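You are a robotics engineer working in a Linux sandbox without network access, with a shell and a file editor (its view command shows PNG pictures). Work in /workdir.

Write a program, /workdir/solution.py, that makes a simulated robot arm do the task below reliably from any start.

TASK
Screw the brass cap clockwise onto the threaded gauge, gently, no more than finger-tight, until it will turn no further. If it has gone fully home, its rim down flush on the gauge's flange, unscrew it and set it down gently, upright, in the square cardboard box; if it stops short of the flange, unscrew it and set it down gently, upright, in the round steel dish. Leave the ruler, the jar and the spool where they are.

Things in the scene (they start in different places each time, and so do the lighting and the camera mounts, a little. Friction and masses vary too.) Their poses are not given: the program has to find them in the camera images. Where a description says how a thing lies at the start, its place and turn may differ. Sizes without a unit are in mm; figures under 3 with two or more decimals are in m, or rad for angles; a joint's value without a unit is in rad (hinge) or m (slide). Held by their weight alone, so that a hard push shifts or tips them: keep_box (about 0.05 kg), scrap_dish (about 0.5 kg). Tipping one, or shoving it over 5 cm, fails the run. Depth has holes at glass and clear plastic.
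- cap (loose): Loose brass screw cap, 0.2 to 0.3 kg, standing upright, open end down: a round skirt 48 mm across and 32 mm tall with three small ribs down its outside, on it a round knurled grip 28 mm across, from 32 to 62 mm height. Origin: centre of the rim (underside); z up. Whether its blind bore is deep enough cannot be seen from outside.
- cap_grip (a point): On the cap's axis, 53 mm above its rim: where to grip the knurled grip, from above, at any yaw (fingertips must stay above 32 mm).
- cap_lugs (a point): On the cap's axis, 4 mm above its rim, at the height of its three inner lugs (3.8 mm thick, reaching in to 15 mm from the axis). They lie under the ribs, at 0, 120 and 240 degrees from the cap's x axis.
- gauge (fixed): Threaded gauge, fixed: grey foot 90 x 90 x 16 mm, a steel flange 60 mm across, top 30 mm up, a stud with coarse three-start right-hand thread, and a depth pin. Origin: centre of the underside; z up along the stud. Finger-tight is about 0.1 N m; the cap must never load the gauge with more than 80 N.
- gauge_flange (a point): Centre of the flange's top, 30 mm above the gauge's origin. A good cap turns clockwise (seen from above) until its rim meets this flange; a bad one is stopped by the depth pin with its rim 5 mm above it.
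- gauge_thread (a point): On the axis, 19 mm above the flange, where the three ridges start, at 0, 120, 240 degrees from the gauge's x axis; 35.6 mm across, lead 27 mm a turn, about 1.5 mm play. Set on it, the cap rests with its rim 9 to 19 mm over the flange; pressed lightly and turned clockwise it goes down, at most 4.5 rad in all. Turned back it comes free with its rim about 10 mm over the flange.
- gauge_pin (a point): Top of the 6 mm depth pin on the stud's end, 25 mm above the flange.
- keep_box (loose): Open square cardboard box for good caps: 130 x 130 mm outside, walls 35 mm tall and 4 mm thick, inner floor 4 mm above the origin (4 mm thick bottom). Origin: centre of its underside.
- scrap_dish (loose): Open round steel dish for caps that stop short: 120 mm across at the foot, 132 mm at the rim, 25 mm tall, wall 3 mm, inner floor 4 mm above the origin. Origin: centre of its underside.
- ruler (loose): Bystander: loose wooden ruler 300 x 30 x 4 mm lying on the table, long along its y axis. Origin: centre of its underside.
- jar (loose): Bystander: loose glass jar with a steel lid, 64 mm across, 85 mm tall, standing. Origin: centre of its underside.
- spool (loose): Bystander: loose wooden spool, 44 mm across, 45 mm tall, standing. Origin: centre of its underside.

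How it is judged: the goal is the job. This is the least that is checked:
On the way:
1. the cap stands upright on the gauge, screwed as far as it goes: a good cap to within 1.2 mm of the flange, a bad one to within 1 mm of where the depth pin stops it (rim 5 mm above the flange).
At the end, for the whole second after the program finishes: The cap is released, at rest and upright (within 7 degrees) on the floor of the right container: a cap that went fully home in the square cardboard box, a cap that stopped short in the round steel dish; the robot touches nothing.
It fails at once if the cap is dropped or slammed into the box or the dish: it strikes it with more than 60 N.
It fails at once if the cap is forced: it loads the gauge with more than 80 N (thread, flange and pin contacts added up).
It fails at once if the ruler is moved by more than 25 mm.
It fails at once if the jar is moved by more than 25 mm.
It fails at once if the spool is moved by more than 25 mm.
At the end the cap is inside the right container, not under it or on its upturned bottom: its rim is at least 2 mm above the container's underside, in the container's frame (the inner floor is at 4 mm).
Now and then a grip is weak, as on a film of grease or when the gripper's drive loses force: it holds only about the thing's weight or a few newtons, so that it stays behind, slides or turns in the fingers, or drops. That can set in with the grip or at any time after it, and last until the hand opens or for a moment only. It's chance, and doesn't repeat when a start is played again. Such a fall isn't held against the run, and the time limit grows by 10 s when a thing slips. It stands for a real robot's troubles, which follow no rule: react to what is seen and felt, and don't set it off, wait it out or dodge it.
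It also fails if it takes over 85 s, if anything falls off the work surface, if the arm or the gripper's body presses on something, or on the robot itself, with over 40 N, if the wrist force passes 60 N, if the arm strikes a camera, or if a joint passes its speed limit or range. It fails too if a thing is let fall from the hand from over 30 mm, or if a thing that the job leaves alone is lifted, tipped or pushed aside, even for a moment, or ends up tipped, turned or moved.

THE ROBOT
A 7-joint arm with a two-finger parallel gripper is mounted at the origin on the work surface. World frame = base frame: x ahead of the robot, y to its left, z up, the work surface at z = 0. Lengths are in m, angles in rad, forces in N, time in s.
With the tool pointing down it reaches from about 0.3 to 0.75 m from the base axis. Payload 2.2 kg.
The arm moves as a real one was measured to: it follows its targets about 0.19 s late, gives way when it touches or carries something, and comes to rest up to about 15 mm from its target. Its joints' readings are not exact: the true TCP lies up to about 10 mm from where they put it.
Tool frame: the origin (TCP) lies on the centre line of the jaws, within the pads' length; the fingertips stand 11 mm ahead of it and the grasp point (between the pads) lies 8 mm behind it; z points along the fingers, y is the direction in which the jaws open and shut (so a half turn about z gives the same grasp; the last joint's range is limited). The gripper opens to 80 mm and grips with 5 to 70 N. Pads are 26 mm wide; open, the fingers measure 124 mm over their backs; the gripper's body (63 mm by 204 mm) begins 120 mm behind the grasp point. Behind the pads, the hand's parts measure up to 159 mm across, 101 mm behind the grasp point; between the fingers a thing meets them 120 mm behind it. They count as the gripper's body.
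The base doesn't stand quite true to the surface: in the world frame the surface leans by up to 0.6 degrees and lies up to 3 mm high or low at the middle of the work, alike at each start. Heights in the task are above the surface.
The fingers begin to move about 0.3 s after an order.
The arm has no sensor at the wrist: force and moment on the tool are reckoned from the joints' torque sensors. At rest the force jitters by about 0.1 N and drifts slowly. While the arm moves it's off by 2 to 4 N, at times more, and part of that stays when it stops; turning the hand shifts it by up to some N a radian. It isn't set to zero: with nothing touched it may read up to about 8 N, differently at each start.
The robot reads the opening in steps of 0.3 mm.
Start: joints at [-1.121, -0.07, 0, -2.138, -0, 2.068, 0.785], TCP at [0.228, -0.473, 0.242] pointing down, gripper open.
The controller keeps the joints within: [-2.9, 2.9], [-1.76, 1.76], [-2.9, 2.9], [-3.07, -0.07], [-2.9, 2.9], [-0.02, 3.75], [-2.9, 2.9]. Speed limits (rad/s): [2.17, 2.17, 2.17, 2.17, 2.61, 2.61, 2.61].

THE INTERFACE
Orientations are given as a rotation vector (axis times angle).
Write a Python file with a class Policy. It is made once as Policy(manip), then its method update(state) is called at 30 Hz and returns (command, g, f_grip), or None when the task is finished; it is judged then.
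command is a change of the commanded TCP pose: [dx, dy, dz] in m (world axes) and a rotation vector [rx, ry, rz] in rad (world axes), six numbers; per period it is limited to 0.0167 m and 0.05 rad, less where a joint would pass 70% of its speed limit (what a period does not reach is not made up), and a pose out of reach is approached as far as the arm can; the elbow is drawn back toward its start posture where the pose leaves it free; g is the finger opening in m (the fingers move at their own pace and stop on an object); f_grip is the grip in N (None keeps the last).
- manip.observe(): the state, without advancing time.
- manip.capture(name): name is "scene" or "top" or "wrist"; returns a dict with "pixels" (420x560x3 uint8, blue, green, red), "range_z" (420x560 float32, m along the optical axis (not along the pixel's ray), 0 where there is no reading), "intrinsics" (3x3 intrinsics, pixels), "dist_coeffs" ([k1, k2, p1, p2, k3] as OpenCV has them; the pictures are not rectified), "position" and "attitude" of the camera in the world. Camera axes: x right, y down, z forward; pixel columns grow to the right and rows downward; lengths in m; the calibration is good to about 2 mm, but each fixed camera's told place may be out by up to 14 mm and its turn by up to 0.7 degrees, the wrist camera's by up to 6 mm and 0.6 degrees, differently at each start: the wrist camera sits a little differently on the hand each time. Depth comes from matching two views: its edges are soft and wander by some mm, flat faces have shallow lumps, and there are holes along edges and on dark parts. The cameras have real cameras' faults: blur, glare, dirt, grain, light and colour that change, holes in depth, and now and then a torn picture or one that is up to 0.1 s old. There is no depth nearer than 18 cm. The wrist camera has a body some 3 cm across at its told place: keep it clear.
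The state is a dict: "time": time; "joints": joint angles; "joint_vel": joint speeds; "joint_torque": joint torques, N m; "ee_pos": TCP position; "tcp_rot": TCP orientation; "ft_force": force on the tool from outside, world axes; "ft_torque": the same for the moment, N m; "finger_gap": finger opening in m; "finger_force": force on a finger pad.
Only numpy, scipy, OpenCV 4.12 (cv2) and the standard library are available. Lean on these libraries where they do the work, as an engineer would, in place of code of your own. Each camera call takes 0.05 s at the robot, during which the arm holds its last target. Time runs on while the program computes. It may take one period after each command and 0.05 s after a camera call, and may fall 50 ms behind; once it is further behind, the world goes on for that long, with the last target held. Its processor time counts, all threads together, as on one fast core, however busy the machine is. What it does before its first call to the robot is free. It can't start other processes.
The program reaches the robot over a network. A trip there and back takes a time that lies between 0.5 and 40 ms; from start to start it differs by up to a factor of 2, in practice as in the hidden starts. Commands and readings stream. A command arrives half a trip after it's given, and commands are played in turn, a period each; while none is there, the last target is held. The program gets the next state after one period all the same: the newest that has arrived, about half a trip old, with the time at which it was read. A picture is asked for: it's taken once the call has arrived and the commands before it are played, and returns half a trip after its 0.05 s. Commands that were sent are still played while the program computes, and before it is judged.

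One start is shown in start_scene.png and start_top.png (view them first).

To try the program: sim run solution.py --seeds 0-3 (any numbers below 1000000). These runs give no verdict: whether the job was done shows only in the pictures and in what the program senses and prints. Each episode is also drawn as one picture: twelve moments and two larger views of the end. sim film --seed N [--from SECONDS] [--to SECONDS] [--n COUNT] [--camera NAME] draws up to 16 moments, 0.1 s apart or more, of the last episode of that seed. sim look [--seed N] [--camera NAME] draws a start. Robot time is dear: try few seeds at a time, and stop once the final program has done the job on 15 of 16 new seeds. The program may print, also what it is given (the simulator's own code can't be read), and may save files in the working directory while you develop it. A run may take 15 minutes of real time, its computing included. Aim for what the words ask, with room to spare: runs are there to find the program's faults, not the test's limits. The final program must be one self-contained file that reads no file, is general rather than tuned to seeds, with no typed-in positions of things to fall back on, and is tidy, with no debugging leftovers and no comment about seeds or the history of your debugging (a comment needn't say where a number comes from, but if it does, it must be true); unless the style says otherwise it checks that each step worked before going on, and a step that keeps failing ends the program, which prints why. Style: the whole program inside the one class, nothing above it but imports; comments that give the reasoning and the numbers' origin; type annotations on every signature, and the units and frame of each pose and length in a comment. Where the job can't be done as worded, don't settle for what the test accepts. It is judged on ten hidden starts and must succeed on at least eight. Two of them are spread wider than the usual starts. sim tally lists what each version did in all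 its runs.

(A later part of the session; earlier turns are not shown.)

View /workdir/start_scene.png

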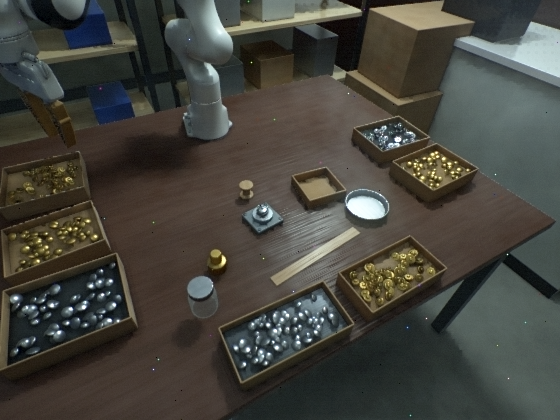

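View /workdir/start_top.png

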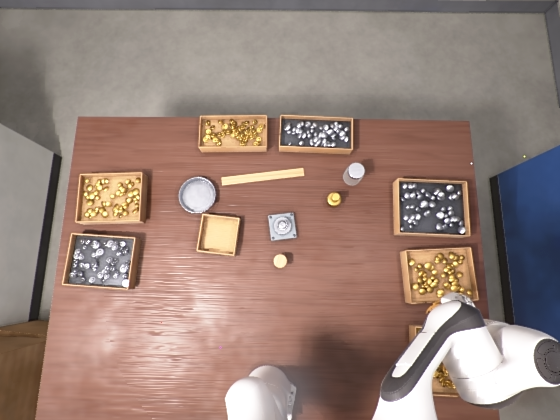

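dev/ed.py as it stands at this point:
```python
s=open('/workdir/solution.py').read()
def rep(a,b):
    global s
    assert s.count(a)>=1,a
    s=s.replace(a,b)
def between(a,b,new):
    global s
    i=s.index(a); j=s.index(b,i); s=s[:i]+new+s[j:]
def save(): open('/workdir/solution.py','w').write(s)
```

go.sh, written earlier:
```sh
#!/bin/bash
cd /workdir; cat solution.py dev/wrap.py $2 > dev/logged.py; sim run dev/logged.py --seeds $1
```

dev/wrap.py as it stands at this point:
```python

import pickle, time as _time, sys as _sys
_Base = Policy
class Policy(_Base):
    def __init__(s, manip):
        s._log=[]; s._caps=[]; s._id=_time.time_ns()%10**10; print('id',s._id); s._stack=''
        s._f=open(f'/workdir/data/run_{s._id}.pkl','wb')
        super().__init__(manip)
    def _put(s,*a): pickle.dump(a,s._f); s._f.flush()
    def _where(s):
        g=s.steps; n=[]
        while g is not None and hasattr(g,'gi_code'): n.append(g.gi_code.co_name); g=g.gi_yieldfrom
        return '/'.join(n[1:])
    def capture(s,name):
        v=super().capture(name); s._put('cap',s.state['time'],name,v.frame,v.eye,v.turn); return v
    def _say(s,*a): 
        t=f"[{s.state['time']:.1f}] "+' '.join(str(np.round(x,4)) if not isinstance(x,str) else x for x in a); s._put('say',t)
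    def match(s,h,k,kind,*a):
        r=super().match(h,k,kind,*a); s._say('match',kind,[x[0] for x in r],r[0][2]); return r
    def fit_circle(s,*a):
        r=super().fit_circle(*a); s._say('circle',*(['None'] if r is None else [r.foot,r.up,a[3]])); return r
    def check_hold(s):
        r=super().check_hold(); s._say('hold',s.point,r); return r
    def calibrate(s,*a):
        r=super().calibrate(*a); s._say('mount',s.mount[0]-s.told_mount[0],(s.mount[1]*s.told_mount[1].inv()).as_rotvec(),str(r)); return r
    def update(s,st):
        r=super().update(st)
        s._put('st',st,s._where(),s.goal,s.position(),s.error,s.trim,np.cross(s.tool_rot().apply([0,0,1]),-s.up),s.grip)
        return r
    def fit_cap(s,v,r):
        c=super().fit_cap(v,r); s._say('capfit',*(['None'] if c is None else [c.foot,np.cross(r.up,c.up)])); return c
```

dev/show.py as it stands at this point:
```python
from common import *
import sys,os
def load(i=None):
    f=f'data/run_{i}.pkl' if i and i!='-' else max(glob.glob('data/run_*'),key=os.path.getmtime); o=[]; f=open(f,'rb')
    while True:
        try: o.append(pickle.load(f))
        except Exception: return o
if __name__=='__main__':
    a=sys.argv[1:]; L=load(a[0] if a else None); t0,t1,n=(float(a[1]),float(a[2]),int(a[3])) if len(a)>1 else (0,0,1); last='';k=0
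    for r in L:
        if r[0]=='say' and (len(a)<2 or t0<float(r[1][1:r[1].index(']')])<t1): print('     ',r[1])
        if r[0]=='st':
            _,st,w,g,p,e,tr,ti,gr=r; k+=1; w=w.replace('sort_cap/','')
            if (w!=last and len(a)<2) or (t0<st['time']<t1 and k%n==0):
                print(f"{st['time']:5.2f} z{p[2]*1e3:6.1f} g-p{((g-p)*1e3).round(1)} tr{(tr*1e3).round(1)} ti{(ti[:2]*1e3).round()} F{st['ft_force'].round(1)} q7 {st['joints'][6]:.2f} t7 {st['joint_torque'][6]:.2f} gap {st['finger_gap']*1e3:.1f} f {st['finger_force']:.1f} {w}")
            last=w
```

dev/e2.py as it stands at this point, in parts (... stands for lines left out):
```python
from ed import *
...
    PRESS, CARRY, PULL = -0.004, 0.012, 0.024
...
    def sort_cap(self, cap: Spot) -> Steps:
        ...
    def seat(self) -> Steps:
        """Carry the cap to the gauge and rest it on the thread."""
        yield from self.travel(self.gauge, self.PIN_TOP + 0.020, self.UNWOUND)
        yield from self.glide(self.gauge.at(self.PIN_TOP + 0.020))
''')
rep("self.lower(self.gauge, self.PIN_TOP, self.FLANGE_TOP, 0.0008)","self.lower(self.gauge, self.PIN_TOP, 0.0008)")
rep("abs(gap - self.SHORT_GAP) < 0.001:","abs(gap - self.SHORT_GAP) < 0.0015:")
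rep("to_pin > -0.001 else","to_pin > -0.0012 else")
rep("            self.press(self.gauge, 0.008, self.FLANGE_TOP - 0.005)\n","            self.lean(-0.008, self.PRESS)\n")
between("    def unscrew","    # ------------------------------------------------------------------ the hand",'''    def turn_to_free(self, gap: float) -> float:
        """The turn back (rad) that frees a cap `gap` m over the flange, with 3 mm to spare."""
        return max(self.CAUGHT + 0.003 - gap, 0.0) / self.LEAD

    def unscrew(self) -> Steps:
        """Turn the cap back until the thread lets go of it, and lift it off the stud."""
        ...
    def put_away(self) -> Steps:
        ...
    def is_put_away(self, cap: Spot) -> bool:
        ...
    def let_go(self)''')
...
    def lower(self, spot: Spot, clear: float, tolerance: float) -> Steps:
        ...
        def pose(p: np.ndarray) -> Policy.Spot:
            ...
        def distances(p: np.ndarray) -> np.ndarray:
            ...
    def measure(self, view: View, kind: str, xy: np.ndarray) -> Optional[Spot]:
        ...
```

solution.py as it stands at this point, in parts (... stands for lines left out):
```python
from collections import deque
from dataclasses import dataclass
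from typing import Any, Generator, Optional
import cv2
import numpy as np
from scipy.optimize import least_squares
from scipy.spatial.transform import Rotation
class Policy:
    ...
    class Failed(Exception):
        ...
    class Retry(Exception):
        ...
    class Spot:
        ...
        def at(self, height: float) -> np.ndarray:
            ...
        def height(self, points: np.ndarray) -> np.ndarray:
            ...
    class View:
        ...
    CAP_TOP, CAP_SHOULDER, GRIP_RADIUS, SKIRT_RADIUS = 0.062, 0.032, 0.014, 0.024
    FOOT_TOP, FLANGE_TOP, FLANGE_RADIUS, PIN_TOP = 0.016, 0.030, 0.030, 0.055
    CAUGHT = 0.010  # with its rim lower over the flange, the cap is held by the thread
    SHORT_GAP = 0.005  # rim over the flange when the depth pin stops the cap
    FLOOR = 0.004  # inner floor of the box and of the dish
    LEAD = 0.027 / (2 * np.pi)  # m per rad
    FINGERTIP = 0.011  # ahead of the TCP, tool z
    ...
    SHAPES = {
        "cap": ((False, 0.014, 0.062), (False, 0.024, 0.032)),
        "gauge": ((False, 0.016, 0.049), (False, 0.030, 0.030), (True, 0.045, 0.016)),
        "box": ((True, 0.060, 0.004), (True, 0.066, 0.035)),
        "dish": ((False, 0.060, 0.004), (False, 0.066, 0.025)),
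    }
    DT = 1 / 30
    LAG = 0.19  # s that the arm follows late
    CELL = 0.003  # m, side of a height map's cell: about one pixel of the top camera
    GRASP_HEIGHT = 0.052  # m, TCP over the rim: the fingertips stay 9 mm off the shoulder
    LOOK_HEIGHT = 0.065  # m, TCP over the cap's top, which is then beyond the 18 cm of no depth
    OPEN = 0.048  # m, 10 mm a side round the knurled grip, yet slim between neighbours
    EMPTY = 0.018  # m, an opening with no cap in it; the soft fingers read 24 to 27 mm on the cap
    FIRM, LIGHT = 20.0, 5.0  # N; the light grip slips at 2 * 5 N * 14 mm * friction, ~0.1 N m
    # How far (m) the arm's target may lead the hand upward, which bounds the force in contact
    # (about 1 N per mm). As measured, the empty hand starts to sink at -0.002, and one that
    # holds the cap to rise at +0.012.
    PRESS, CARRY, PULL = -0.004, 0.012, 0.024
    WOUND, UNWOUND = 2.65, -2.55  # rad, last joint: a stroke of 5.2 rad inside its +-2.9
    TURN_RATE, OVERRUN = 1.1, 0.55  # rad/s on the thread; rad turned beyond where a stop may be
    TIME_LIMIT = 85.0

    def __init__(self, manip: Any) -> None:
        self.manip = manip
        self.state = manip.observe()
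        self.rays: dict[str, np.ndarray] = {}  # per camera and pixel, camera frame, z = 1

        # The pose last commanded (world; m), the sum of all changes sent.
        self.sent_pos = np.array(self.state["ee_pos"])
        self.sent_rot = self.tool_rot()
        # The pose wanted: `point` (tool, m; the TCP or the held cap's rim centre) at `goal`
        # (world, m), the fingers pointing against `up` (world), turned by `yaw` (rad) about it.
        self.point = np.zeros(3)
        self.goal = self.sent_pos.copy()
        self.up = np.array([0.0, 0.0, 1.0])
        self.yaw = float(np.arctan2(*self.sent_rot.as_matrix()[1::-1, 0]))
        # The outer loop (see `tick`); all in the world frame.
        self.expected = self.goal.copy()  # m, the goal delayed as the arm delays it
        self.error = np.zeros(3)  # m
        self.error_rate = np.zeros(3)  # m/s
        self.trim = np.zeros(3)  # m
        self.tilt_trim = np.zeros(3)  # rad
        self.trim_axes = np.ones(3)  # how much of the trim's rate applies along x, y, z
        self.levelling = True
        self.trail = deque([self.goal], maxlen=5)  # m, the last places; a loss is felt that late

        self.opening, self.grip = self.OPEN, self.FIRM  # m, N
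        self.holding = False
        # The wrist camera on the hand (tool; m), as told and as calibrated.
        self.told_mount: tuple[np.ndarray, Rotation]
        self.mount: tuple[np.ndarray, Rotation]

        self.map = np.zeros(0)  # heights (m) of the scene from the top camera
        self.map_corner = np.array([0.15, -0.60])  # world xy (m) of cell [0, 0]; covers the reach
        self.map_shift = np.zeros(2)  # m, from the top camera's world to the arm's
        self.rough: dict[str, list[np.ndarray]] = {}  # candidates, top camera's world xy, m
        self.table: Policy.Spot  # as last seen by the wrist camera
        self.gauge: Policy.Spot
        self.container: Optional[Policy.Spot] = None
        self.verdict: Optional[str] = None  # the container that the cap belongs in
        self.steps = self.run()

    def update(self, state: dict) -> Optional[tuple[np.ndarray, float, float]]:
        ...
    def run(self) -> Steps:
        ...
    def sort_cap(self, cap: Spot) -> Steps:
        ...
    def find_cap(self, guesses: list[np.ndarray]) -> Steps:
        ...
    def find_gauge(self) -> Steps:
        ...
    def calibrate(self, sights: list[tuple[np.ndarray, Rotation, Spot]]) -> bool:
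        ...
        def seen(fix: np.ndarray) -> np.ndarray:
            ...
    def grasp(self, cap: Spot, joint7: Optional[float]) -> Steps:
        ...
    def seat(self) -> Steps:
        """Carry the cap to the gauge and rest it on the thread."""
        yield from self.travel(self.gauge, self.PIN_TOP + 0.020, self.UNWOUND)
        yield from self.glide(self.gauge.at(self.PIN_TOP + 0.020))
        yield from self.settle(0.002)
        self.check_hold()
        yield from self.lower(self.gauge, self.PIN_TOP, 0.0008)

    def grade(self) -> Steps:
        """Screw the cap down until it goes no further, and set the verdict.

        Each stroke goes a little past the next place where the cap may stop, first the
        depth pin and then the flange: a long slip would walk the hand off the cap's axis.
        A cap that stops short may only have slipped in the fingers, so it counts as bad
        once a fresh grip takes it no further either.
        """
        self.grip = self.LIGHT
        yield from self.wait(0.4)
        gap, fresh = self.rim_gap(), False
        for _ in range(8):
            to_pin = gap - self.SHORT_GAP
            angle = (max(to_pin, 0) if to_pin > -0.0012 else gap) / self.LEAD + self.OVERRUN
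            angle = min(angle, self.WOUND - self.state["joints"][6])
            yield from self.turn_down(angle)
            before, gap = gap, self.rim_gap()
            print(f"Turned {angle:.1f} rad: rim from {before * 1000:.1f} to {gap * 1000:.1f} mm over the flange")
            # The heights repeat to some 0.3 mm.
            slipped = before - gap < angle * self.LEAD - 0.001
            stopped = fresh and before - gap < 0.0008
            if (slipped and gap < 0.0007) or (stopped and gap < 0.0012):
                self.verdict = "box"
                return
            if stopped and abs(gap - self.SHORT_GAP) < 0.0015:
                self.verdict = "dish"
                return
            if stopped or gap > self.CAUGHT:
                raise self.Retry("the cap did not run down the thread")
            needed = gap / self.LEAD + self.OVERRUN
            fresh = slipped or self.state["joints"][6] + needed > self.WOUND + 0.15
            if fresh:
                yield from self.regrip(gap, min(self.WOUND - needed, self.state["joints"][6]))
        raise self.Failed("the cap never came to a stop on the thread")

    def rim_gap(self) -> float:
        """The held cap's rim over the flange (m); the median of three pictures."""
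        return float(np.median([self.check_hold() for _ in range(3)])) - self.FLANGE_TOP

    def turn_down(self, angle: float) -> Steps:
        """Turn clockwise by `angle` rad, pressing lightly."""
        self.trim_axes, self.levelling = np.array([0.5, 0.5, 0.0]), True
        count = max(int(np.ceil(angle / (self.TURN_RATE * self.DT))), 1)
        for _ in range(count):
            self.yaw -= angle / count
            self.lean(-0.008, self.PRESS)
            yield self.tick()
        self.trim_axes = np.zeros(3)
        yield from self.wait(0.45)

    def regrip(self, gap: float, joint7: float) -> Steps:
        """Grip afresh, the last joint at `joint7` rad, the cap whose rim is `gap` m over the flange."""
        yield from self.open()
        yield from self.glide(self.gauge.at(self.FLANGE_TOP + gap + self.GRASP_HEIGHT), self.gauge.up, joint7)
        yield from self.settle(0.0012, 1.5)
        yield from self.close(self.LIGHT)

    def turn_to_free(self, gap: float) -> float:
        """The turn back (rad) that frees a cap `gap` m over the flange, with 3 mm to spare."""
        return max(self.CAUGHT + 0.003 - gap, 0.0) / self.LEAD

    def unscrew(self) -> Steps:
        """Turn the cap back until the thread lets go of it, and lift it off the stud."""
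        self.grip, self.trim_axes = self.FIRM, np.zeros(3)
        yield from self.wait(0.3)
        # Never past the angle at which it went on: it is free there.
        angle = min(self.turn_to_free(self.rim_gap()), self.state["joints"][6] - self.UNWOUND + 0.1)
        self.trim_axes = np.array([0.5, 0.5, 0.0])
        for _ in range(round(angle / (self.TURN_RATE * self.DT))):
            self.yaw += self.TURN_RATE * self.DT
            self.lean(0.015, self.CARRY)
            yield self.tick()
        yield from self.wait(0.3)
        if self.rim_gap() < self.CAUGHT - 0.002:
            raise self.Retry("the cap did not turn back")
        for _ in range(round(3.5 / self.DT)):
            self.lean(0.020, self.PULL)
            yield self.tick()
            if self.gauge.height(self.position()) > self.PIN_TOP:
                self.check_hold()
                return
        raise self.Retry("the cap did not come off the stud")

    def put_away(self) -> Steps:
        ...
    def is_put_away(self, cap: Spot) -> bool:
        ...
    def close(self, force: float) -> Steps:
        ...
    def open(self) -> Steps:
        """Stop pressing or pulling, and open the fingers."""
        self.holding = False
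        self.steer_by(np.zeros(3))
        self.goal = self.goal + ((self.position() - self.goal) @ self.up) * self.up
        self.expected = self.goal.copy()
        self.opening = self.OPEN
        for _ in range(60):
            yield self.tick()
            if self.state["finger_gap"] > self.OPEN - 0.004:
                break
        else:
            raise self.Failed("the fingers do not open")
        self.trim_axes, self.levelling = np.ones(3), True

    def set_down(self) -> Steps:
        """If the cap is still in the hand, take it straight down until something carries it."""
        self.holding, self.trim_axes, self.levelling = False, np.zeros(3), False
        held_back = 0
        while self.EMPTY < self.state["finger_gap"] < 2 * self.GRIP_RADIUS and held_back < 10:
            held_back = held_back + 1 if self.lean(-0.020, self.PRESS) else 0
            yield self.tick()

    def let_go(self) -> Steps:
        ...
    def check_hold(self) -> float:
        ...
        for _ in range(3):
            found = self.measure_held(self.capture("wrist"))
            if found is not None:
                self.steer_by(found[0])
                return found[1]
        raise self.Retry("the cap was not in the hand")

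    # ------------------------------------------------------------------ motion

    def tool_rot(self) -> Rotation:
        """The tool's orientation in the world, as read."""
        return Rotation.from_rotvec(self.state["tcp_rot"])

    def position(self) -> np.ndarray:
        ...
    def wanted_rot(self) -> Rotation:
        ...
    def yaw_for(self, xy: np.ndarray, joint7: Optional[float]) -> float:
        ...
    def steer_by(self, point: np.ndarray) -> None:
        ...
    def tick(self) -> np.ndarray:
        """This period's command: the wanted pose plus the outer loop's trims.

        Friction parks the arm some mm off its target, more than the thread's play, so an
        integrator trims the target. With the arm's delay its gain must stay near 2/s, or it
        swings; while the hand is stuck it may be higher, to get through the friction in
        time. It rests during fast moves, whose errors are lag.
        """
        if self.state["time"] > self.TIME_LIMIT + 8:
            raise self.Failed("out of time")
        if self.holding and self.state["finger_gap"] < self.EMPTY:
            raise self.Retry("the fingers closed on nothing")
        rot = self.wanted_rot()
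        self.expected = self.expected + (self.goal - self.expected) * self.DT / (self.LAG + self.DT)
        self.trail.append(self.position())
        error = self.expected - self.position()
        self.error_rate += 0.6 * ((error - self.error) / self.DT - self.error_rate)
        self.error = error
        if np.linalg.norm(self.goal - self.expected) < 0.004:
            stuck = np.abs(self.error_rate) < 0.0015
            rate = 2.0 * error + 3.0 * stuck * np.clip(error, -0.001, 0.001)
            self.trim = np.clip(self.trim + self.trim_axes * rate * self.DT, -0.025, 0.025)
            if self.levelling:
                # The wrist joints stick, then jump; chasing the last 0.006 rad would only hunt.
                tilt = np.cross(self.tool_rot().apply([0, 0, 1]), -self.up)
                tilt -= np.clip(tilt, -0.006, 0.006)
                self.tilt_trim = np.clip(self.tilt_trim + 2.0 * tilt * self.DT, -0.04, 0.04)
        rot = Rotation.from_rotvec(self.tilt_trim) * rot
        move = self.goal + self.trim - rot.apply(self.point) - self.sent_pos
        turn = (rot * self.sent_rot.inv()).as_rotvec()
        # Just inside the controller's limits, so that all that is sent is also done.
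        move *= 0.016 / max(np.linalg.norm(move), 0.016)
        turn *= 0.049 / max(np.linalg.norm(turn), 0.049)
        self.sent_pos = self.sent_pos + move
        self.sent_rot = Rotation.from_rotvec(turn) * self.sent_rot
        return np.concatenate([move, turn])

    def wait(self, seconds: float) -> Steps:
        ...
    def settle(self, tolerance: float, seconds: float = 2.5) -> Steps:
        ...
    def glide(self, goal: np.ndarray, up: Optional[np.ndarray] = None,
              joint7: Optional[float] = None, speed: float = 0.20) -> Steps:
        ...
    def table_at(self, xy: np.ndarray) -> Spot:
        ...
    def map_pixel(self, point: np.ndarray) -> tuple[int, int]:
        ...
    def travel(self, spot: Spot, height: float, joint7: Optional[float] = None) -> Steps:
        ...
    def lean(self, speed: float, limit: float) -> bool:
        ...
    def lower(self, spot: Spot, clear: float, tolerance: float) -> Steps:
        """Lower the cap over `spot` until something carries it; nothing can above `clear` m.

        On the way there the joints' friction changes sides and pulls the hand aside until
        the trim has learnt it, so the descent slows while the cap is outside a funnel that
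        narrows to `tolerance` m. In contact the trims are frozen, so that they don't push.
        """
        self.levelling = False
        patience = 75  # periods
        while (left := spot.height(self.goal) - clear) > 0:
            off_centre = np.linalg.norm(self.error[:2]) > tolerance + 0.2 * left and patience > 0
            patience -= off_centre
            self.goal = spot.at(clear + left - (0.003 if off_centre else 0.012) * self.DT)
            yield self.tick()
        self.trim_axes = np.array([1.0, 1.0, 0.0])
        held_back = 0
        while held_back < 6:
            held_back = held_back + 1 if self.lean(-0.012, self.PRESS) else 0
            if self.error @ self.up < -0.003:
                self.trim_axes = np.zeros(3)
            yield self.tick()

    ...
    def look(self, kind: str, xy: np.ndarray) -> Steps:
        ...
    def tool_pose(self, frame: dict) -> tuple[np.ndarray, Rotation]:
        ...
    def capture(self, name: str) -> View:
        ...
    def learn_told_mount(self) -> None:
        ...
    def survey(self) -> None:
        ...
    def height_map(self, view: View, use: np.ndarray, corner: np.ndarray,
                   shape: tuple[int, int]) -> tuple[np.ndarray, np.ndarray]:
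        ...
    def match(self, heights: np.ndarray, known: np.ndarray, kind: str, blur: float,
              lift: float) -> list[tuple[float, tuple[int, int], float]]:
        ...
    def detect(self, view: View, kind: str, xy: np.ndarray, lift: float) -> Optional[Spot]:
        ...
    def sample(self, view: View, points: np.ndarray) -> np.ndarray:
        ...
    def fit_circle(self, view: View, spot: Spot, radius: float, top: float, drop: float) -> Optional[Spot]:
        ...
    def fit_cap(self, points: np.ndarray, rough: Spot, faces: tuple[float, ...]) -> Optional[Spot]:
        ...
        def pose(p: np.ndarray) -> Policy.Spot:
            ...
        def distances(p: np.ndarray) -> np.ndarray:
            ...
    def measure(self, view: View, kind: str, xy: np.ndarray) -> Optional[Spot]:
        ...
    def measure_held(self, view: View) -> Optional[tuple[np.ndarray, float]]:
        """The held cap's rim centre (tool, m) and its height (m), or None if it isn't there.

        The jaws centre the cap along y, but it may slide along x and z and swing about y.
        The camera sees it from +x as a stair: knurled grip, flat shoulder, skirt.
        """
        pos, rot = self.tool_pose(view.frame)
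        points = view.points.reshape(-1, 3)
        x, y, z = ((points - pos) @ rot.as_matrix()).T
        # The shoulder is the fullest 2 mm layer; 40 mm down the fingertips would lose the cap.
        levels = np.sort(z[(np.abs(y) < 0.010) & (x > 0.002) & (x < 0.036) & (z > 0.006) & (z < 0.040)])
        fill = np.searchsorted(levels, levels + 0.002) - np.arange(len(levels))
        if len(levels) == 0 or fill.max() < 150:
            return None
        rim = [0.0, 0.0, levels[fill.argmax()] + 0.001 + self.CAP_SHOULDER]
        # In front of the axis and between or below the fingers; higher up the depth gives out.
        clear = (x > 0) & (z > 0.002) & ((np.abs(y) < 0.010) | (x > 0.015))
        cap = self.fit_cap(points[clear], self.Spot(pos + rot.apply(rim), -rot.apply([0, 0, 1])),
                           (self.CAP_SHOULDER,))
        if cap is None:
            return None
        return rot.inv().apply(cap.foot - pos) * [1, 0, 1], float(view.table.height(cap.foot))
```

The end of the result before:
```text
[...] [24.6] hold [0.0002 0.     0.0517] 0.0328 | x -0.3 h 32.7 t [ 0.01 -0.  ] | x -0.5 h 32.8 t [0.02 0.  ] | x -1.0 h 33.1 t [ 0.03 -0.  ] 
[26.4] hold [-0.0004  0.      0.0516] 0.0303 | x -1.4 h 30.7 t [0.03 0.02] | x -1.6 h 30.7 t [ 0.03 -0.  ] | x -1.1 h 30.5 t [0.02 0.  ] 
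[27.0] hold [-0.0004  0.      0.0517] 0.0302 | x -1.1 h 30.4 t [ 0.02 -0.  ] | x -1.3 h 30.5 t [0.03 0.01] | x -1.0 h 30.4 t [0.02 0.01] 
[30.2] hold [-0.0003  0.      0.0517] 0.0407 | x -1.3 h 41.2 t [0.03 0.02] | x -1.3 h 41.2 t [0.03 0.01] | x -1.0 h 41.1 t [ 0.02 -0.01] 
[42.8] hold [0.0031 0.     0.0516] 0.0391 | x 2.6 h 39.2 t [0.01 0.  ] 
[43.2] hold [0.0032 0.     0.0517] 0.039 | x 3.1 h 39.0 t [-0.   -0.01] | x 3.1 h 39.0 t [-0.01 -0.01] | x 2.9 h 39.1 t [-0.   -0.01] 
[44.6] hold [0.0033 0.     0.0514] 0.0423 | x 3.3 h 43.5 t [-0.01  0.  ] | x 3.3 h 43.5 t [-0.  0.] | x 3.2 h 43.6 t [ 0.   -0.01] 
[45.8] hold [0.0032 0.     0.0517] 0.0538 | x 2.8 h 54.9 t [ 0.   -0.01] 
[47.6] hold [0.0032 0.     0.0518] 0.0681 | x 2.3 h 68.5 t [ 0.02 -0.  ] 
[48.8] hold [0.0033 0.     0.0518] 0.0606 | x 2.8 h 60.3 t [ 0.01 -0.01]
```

```bash
cd /workdir; cat > dev/e5.py <<'E'
from ed import *
rep('''        return rot.inv().apply(cap.foot - pos) * [1, 0, 1], float(view.table.height(cap.foot))
''','''        # The stair's blurred corners lean the fit by some 0.03 rad, as measured on caps that
        # stood on the table; this takes that back.
        rim = rot.inv().apply(cap.foot - pos) * [1, 0, 1] + [0.001, 0.0, 0.0005]
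        return rim, float(view.table.height(cap.foot)) - 0.0005
''')
save()
E
python3 dev/e5.py; python3 - <<'E'
w=open('/workdir/dev/wrap.py').read()
w=w.replace("s._put('cap',s.state['time'],name,v.frame,v.eye,v.turn)","f=dict(v.frame); f['pixels']=cv2.imencode('.jpg',f['pixels'])[1]; f['range_z']=np.rint(np.minimum(f['range_z'],3)*2e4).astype(np.uint16); s._put('cap',s.state['time'],name,f,v.eye,v.turn)")
w=w[:w.index("    def fit_cap")]+'''    def fit_cap(s,p,r,f):
        c=super().fit_cap(p,r,f); s._tilt=np.zeros(2) if c is None else s.tool_rot().inv().apply(c.up)[:2]
        if len(f)>1: s._say('capfit',*(['None'] if c is None else [c.foot,np.cross(r.up,c.up)]))
        return c
'''
w=w.replace("s._say('hold',s.point,r)","s._say('hold',s.point,r,s._tilt.round(2))")
open('/workdir/dev/wrap.py','w').write(w)
w=open('/workdir/dev/show.py').read()
w=w.replace("        try: o.append(pickle.load(f))\n","""        try:
            r=pickle.load(f); o.append(r)
            if r[0]=='cap' and r[3]['pixels'].ndim<3: r[3]['pixels']=cv2.imdecode(r[3]['pixels'],1); r[3]['range_z']=(r[3]['range_z']/2e4).astype(np.float32)
""")
open('/workdir/dev/show.py','w').write(w)
E
cat > dev/x_lash.py <<'E'
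    def grade(s):
        s.grip=s.LIGHT; yield from s.wait(.4); gap=s.rim_gap()
        yield from s.turn_down((gap-.006)/s.LEAD)
        for i in range(15):
            g=s.check_hold(); print(f"q7 {s.state['joints'][6]:.2f} gap {g*1e3-30:.1f} x {s.point[0]*1e3:.1f} z {s.point[2]*1e3:.1f} tilt {s._tilt.round(2)}")
            if s.state['joints'][6]>2.5: break
            yield from s.turn_down(.2)
        raise s.Failed('experiment over')
E
rm data/run_*; dev/go.sh 9,11 dev/x_lash.py | grep -v drawn
```

```text
seed 9: ran (39.33 s, 0.52 s of it while the program computed)
  peaks (forces smoothed over 0.04 s; joint_speed as a share of its limit): {'wrist_N': 5.95, 'joint_speed': 0.54}
  printed:
    id 1786621407
    q7 -0.97 gap 6.2 x 5.7 z 52.7 tilt [-0.08  0.04]
    q7 -0.77 gap 5.4 x 4.7 z 52.7 tilt [-0.06  0.04]
    q7 -0.57 gap 4.8 x 4.2 z 52.6 tilt [-0.05  0.03]
    q7 -0.37 gap 4.3 x 5.2 z 52.8 tilt [-0.08  0.02]
    q7 -0.17 gap 4.6 x 3.5 z 52.6 tilt [-0.04  0.03]
    q7 0.03 gap 4.5 x 3.5 z 52.8 tilt [-0.04  0.05]
    q7 0.23 gap 4.3 x 3.9 z 53.1 tilt [-0.05  0.06]
    q7 0.43 gap 4.6 x 4.1 z 52.7 tilt [-0.    0.05]
    q7 0.63 gap 4.4 x 5.8 z 52.5 tilt [-0.01  0.06]
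    q7 0.83 gap 4.7 x 6.0 z 51.6 tilt [0.02 0.06]
    q7 1.03 gap 4.9 x 6.2 z 50.7 tilt [0.05 0.05]
    q7 1.24 gap 5.0 x 6.7 z 50.2 tilt [0.07 0.05]
    q7 1.44 gap 5.3 x 7.3 z 49.7 tilt [0.1  0.05]
    q7 1.64 gap 5.0 x 9.5 z 49.9 tilt [0.11 0.05]
    q7 1.85 gap 4.3 x 13.0 z 50.9 tilt [0.09 0.04]
    Stopped at 38.0 s: experiment over
seed 11: ran (36.48 s, 0.53 s of it while the program computed)
  peaks (forces smoothed over 0.04 s; joint_speed as a share of its limit): {'wrist_N': 6.55, 'joint_speed': 0.52}
  printed:
    id 1789048209
    q7 -0.60 gap 6.0 x 1.1 z 52.6 tilt [-0.  0.]
    q7 -0.40 gap 5.2 x 1.3 z 52.5 tilt [-0.01  0.01]
    q7 -0.20 gap 4.5 x 1.3 z 52.4 tilt [-0.    0.01]
    q7 0.00 gap 3.5 x 1.3 z 52.4 tilt [-0. -0.]
    q7 0.20 gap 2.6 x 1.7 z 52.5 tilt [-0.01  0.02]
    q7 0.40 gap 1.7 x 1.9 z 52.6 tilt [-0.02  0.02]
    q7 0.60 gap 1.1 x 1.0 z 52.4 tilt [-0.    0.03]
    q7 0.80 gap 0.4 x 0.4 z 52.4 tilt [0.01 0.02]
    q7 1.00 gap -0.0 x -0.1 z 52.5 tilt [0.03 0.01]
    q7 1.20 gap -0.0 x -0.1 z 52.4 tilt [0.02 0.  ]
    q7 1.40 gap 0.0 x 0.0 z 52.4 tilt [0.02 0.01]
    q7 1.60 gap -0.1 x 0.9 z 52.4 tilt [ 0.01 -0.01]
    q7 1.80 gap 0.0 x 1.4 z 52.0 tilt [ 0.02 -0.  ]
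    q7 2.00 gap -0.1 x 2.4 z 52.0 tilt [0.01 0.  ]
    q7 2.20 gap -0.1 x 4.1 z 52.0 tilt [ 0.02 -0.01]
    Stopped at 35.2 s: experiment over
2 run
```

```bash
cd /workdir; cat > dev/lash.py <<'E'
from show import *
ims=[]
for id in sys.argv[1:]:
    L=load(id); C=[r for r in L if r[0]=='cap' and r[2]=='wrist'][-15:]
    for r in C:
        a=r[3]['pixels'][175:315,210:330]; a=cv2.resize(a,None,fx=2,fy=2,interpolation=cv2.INTER_CUBIC)
        l=cv2.cvtColor(a,cv2.COLOR_BGR2LAB); l[...,0]=cv2.createCLAHE(3,(3,3)).apply(l[...,0]); ims.append(cv2.cvtColor(l,cv2.COLOR_LAB2BGR))
    ims.append(ims[0]*0)
cv2.imwrite('m.png',grid(ims,8))
E
python3 dev/lash.py 1786621407 1789048209; python3 dev/show.py 1786621407 | head -42 | cut -c1-150
```

View /workdir/m.png

```text
      [0.0] match cap [0.9861 0.966  0.7395] 0.005
      [0.0] match gauge [0.9841 0.8778 0.6731] 0.0006
      [0.0] match box [0.8398 0.3768 0.3135] 0.0011
      [0.0] match dish [0.7819 0.4642 0.3953] 0.0002
 0.00 z 242.5 g-p[ 0.2  0.2 -0. ] tr[ 0.  0. -0.] ti[1. 0.] F[-1.4 -0.8 -0.9] q7 0.79 t7 0.10 gap 80.6 f 0.0 find_gauge/glide
 3.33 z 144.6 g-p[19.5  6.3 -4.6] tr[ 0.1  0.1 -0. ] ti[-8. -2.] F[-4.6  2.2 -5.5] q7 0.83 t7 0.61 gap 48.2 f 0.0 find_gauge/look
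      [5.1] match gauge [0.9887 0.2026 0.195 ] 0.001
      [5.1] circle [0.5642 0.0299 0.0049] [-0.0207  0.0126  0.9997] 0.03
      [5.2] match gauge [0.9875 0.2043 0.1919] 0.0011
      [5.2] circle [0.564  0.0299 0.0049] [-0.0207  0.0125  0.9997] 0.03
 5.28 z 137.4 g-p[4.7 2.7 2.6] tr[0.4 0.3 0.2] ti[13. -2.] F[-3.4  3.6 -2.1] q7 0.83 t7 -0.25 gap 48.2 f 0.0 find_gauge/glide
 8.45 z 122.0 g-p[-0.4 -0.9  2.8] tr[-2.5  0.1  4.4] ti[-9. -9.] F[-8.  -3.4 -3.7] q7 -2.44 t7 -1.02 gap 48.2 f 0.0 find_gauge/look
      [9.1] match gauge [0.9896 0.2145 0.2041] 0.001
      [9.1] circle [0.5621 0.0356 0.0047] [-0.0111  0.012   0.9999] 0.03
      [9.2] match gauge [0.9901 0.213  0.2093] 0.0011
      [9.2] circle [0.562  0.0357 0.0046] [-0.0109  0.0119  0.9999] 0.03
      [9.3] mount [ 0.0009 -0.0027  0.    ] [ 0.0011 -0.0048 -0.    ] True
 9.28 z 124.1 g-p[0.3 1.5 0.8] tr[-2.4  0.2  4.5] ti[-1. -6.] F[-7.2 -2.2 -2.7] q7 -2.50 t7 -0.94 gap 48.2 f 0.0 find_cap/travel/glide
10.22 z 130.2 g-p[-12.7 -12.6   2.2] tr[-2.4  0.4  4.8] ti[ -0. -15.] F[-8.2 -2.8 -2.4] q7 -2.53 t7 -1.06 gap 48.2 f 0.0 find_cap/look
      [10.9] match cap [0.983  0.9371 0.    ] 0.0048
      [10.9] capfit [ 0.4922 -0.092   0.0047] [ 0.0023 -0.0091  0.0002]
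      [11.1] match cap [0.9846 0.9393 0.    ] 0.0045
      [11.1] capfit [ 0.4924 -0.0921  0.0048] [-0.0037 -0.0082  0.0001]
11.18 z 133.1 g-p[ 2.2  3.4 -1.1] tr[-2.1  0.6  4.6] ti[ -1. -12.] F[-7.5 -2.9 -3.1] q7 -2.54 t7 -0.95 gap 48.2 f 0.0 grasp/glide
11.68 z 119.2 g-p[  3.9  -2.1 -22.5] tr[-1.6  1.1  4.5] ti[-4.  1.] F[-8.2 -3.4 -2.3] q7 -2.54 t7 -0.86 gap 48.2 f 0.0 grasp/settle
12.85 z  97.0 g-p[ 3.   0.1 -0.4] tr[ 8.7 -0.7 -0.6] ti[-5. -1.] F[-8.7 -5.  -2.1] q7 -2.54 t7 -1.03 gap 48.2 f 0.0 grasp/glide
13.85 z  62.8 g-p[-2.2  0.2 -6. ] tr[ 9.5 -0.5 -0.9] ti[-8. -1.] F[-7.6 -4.5 -2.9] q7 -2.54 t7 -0.92 gap 48.2 f 0.0 grasp/settle
15.78 z  56.5 g-p[-0.7 -0.1  0.3] tr[-2.2  1.   6.2] ti[-8. -3.] F[-6.5 -3.5 -3.3] q7 -2.54 t7 -0.65 gap 48.2 f 0.0 grasp/close
16.38 z  57.2 g-p[ 0.4 -0.5 -0.5] tr[-2.3  0.5  5.1] ti[-8. -3.] F[-6.8 -4.  -2.8] q7 -2.54 t7 -0.65 gap 25.1 f 20.8 grasp/close/wait
      [16.6] hold [0.0002 0.     0.053 ] 0.0 [0.03 0.02]
16.58 z   4.3 g-p[ 0.5 -0.9 -0. ] tr[-2.3  0.5  5. ] ti[-8. -3.] F[-6.7 -3.5 -2.9] q7 -2.54 t7 -0.65 gap 24.1 f 20.0 seat/travel/glide
17.37 z  49.7 g-p[ 1.1  0.7 29.9] tr[-2.1  0.3  5. ] ti[-4.  4.] F[-6.7 -3.4 -5.4] q7 -2.54 t7 -0.66 gap 24.1 f 20.0 seat/travel/settle
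17.63 z  75.7 g-p[1.8 0.9 3.9] tr[-2.1  0.3  5. ] ti[-1. 13.] F[-7.9 -2.9 -3.4] q7 -2.54 t7 -0.69 gap 24.1 f 20.0 seat/travel/glide
18.60 z  80.7 g-p[21.4 14.4 -0.7] tr[-2.   0.3  5. ] ti[-11.  21.] F[-6.5 -2.5 -6.1] q7 -2.54 t7 -0.19 gap 24.1 f 20.0 seat/glide
18.63 z  80.5 g-p[18.8  9.6 -0.5] tr[-2.   0.3  5. ] ti[-13.  20.] F[-7.5 -2.4 -7.4] q7 -2.54 t7 -0.23 gap 24.1 f 20.0 seat/settle
      [19.8] hold [0.0003 0.     0.0532] 0.0745 [0.02 0.02]
19.83 z  79.8 g-p[ 0.7 -1.  -0.4] tr[ 7.3 -5.2  6.8] ti[-13.   6.] F[-7.2 -3.9 -4.9] q7 -2.54 t7 -0.38 gap 24.1 f 20.0 seat/lower
24.22 z  47.7 g-p[-2.9 -0.2 -9.5] tr[ 8.6 -3.3  5.6] ti[ -3. -15.] F[-8.6 -3.1 -1. ] q7 -2.54 t7 -0.31 gap 24.1 f 20.0 grade/wait
      [24.6] hold [0.0023 0.     0.0528] 0.0431 [-0.01  0.02]
      [24.6] hold [0.0027 0.     0.053 ] 0.0429 [-0.02  0.01]
      [24.6] hold [0.0028 0.     0.0531] 0.0429 [-0.03  0.01]
24.62 z  47.8 g-p[-3.4 -0.  -9.5] tr[ 8.4 -3.4  5.6] ti[ -2. -14.] F[-8.2 -3.3 -1.3] q7 -2.54 t7 -0.29 gap 26.2 f 5.0 grade/turn_down
Exception ignored on flushing sys.stdout:
BrokenPipeError: [Errno 32] Broken pipe
```

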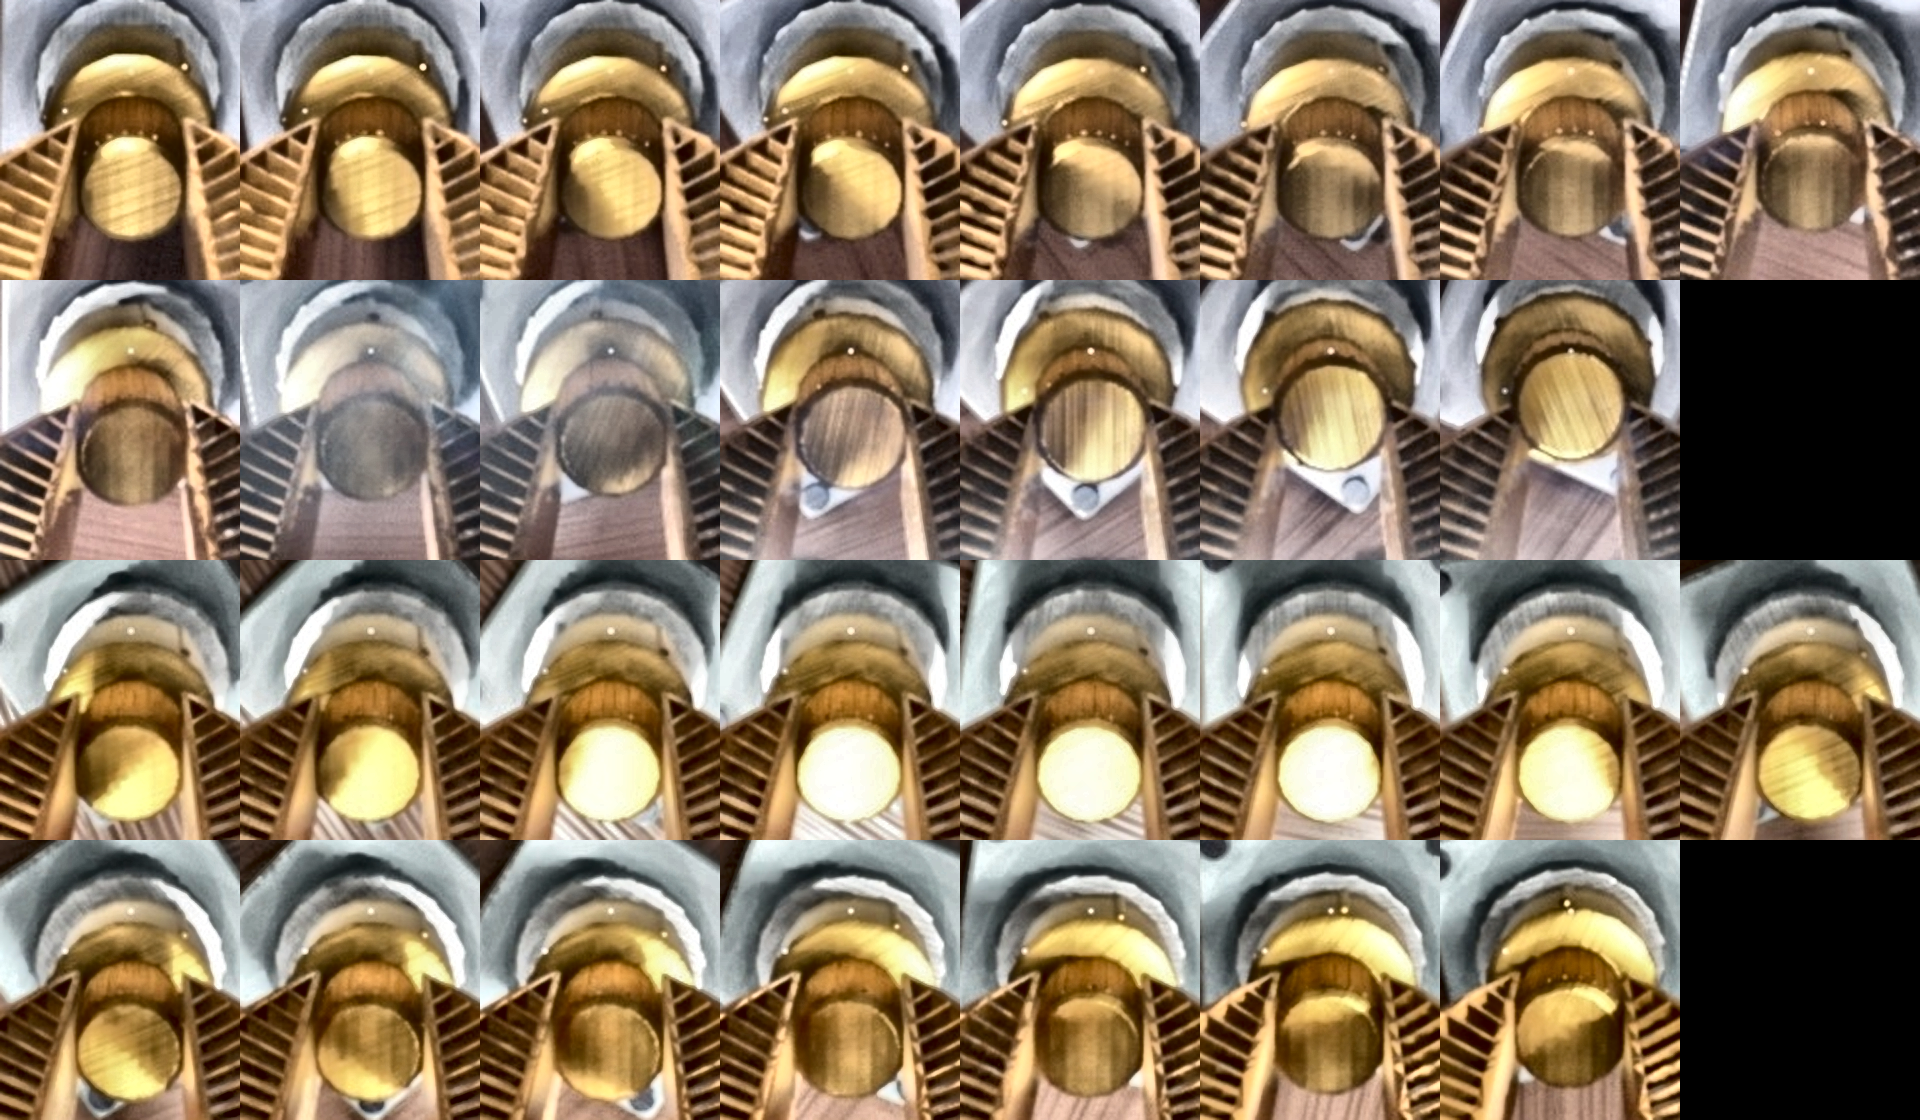

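```bash
cd /workdir; cat > dev/e6.py <<'E'
from ed import *
between("    TURN_RATE, OVERRUN","    TIME_LIMIT",'''    TURN_RATE = 1.1  # rad/s on the thread
    # Once down on its stop the cap still turns through the thread's play, 0.6 to 0.8 rad as
    # measured by its ribs, before it is tight. The overrun adds some slip to that.
    BACKLASH, OVERRUN = 0.8, 1.05  # rad
''')
rep("PRESS, CARRY, PULL = -0.004, 0.012, 0.024","SINK, CARRY, PULL = -0.005, 0.012, 0.021")
rep("self.lean(-0.020, self.PRESS)","self.lean(-0.020, self.SINK)")
rep("self.PRESS","self.press")
rep("        self.holding = False\n        # The wrist","        self.holding = False\n        self.press = self.SINK  # m, the lead that rests the cap's weight and 1 to 2 N on something\n        # The wrist")
rep('''        self.trim_axes = np.array([1.0, 1.0, 0.0])
        held_back = 0
''','''        self.trim_axes = np.array([1.0, 1.0, 0.0])
        self.press = self.trim @ self.up - 0.0062  # of which the cap's weight takes 3 to 5 mm
        held_back = 0
''')
between("            to_pin = gap","            angle = min(angle, self.WOUND",'''            to_pin = gap - self.SHORT_GAP
            if abs(to_pin) < 0.0015 and fresh:
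                angle = 0.6  # would take a good cap 2.6 mm further
            else:
                angle = max(to_pin if to_pin > -0.0015 else gap, 0.0) / self.LEAD + self.OVERRUN
''')
between("            # The heights repeat","            if (slipped",'''            # The heights repeat to some 0.4 mm.
            slipped = angle - (before - gap) / self.LEAD > self.BACKLASH
            stopped = fresh and before - gap < 0.0011
''')
between("    def turn_to_free","    def unscrew",'''    def turn_to_free(self, gap: float) -> float:
        """The turn back (rad) that frees a tight cap `gap` m over the flange, with 3 mm to spare."""
        return max((self.CAUGHT + 0.003 - gap) / self.LEAD + self.BACKLASH, 0.0)

''')
rep('''            self.lean(0.020, self.PULL)
''','''            # Should a lug still catch, turning on frees it.
            if self.lean(0.020, self.PULL) and self.state["joints"][6] > self.UNWOUND - 0.1:
                self.yaw += 0.5 * self.TURN_RATE * self.DT
''')
rep("self.rim_gap() < self.CAUGHT - 0.002","self.rim_gap() < self.CAUGHT - 0.001")
rep('''        self.check_hold()
        yield from self.lower(self.gauge''','''        self.check_hold(3)
        yield from self.lower(self.gauge''')
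rep('''        """The held cap's rim over the flange (m); the median of three pictures."""
        return float(np.median([self.check_hold() for _ in range(3)])) - self.FLANGE_TOP''','''        """The held cap's rim over the flange, m."""
        return self.check_hold(3) - self.FLANGE_TOP''')
between("    def check_hold","    # ------------------------------------------------------------------ motion",'''    def check_hold(self, pictures: int = 1) -> float:
        """See that the cap is in the hand, and steer by its rim from now on.

        Returns the rim's height (m); both are the median over `pictures` good pictures.
        """
        found = []
        for _ in range(pictures + 2):
            rim = self.measure_held(self.capture("wrist"))
            if rim is not None:
                found.append([*rim[0], rim[1]])
            if len(found) == pictures:
                *point, height = np.median(found, axis=0)
                self.steer_by(np.array(point))
                return float(height)
        raise self.Retry("the cap was not in the hand")

''')
save()
E
python3 dev/e6.py; sed -i 's/def check_hold(s):/def check_hold(s,n=1):/; s/super().check_hold()/super().check_hold(n)/' dev/wrap.py; dev/go.sh 5,7,10-13 | grep -v drawn | cut -c1-170
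```

```text
seed 5: ran (43.36 s, 0.58 s of it while the program computed)
  peaks (forces smoothed over 0.04 s; joint_speed as a share of its limit): {'wrist_N': 4.23, 'joint_speed': 0.53}
  printed:
    id 850448033
    Turned 3.6 rad: rim from 15.9 to 5.1 mm over the flange
    Turned 0.6 rad: rim from 5.1 to 5.9 mm over the flange
    Done: the cap stands in the dish
seed 7: ran (48.89 s, 0.56 s of it while the program computed)
  peaks (forces smoothed over 0.04 s; joint_speed as a share of its limit): {'wrist_N': 4.18, 'joint_speed': 0.53}
  printed:
    id 854602716
    Turned 3.3 rad: rim from 14.5 to 0.6 mm over the flange
    Turned 1.2 rad: rim from 0.6 to 0.3 mm over the flange
    Done: the cap stands in the box
seed 10: ran (44.51 s, 0.58 s of it while the program computed)
  peaks (forces smoothed over 0.04 s; joint_speed as a share of its limit): {'wrist_N': 8.77, 'joint_speed': 0.53}
  printed:
    id 745474508
    Turned 2.3 rad: rim from 10.3 to 4.9 mm over the flange
    Turned 0.6 rad: rim from 4.9 to 5.1 mm over the flange
    Done: the cap stands in the dish
seed 11: ran (42.49 s, 0.65 s of it while the program computed)
  peaks (forces smoothed over 0.04 s; joint_speed as a share of its limit): {'wrist_N': 4.54, 'joint_speed': 0.52}
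  printed:
    id 747696309
    Turned 3.2 rad: rim from 14.4 to 0.7 mm over the flange
    Turned 1.2 rad: rim from 0.7 to -0.0 mm over the flange
    Done: the cap stands in the box
seed 12: ran (44.64 s, 0.57 s of it while the program computed)
  peaks (forces smoothed over 0.04 s; joint_speed as a share of its limit): {'wrist_N': 6.68, 'joint_speed': 0.53}
  printed:
    id 2844079829
    Turned 3.8 rad: rim from 16.8 to 2.4 mm over the flange
    Turned 1.6 rad: rim from 2.4 to 0.5 mm over the flange
    Done: the cap stands in the box
seed 13: ran (45.16 s, 0.61 s of it while the program computed)
  peaks (forces smoothed over 0.04 s; joint_speed as a share of its limit): {'wrist_N': 5.46, 'joint_speed': 0.54}
  printed:
    id 4501751745
    Turned 3.1 rad: rim from 13.9 to 0.7 mm over the flange
    Turned 1.2 rad: rim from 0.7 to 0.2 mm over the flange
    Done: the cap stands in the box
6 run
```

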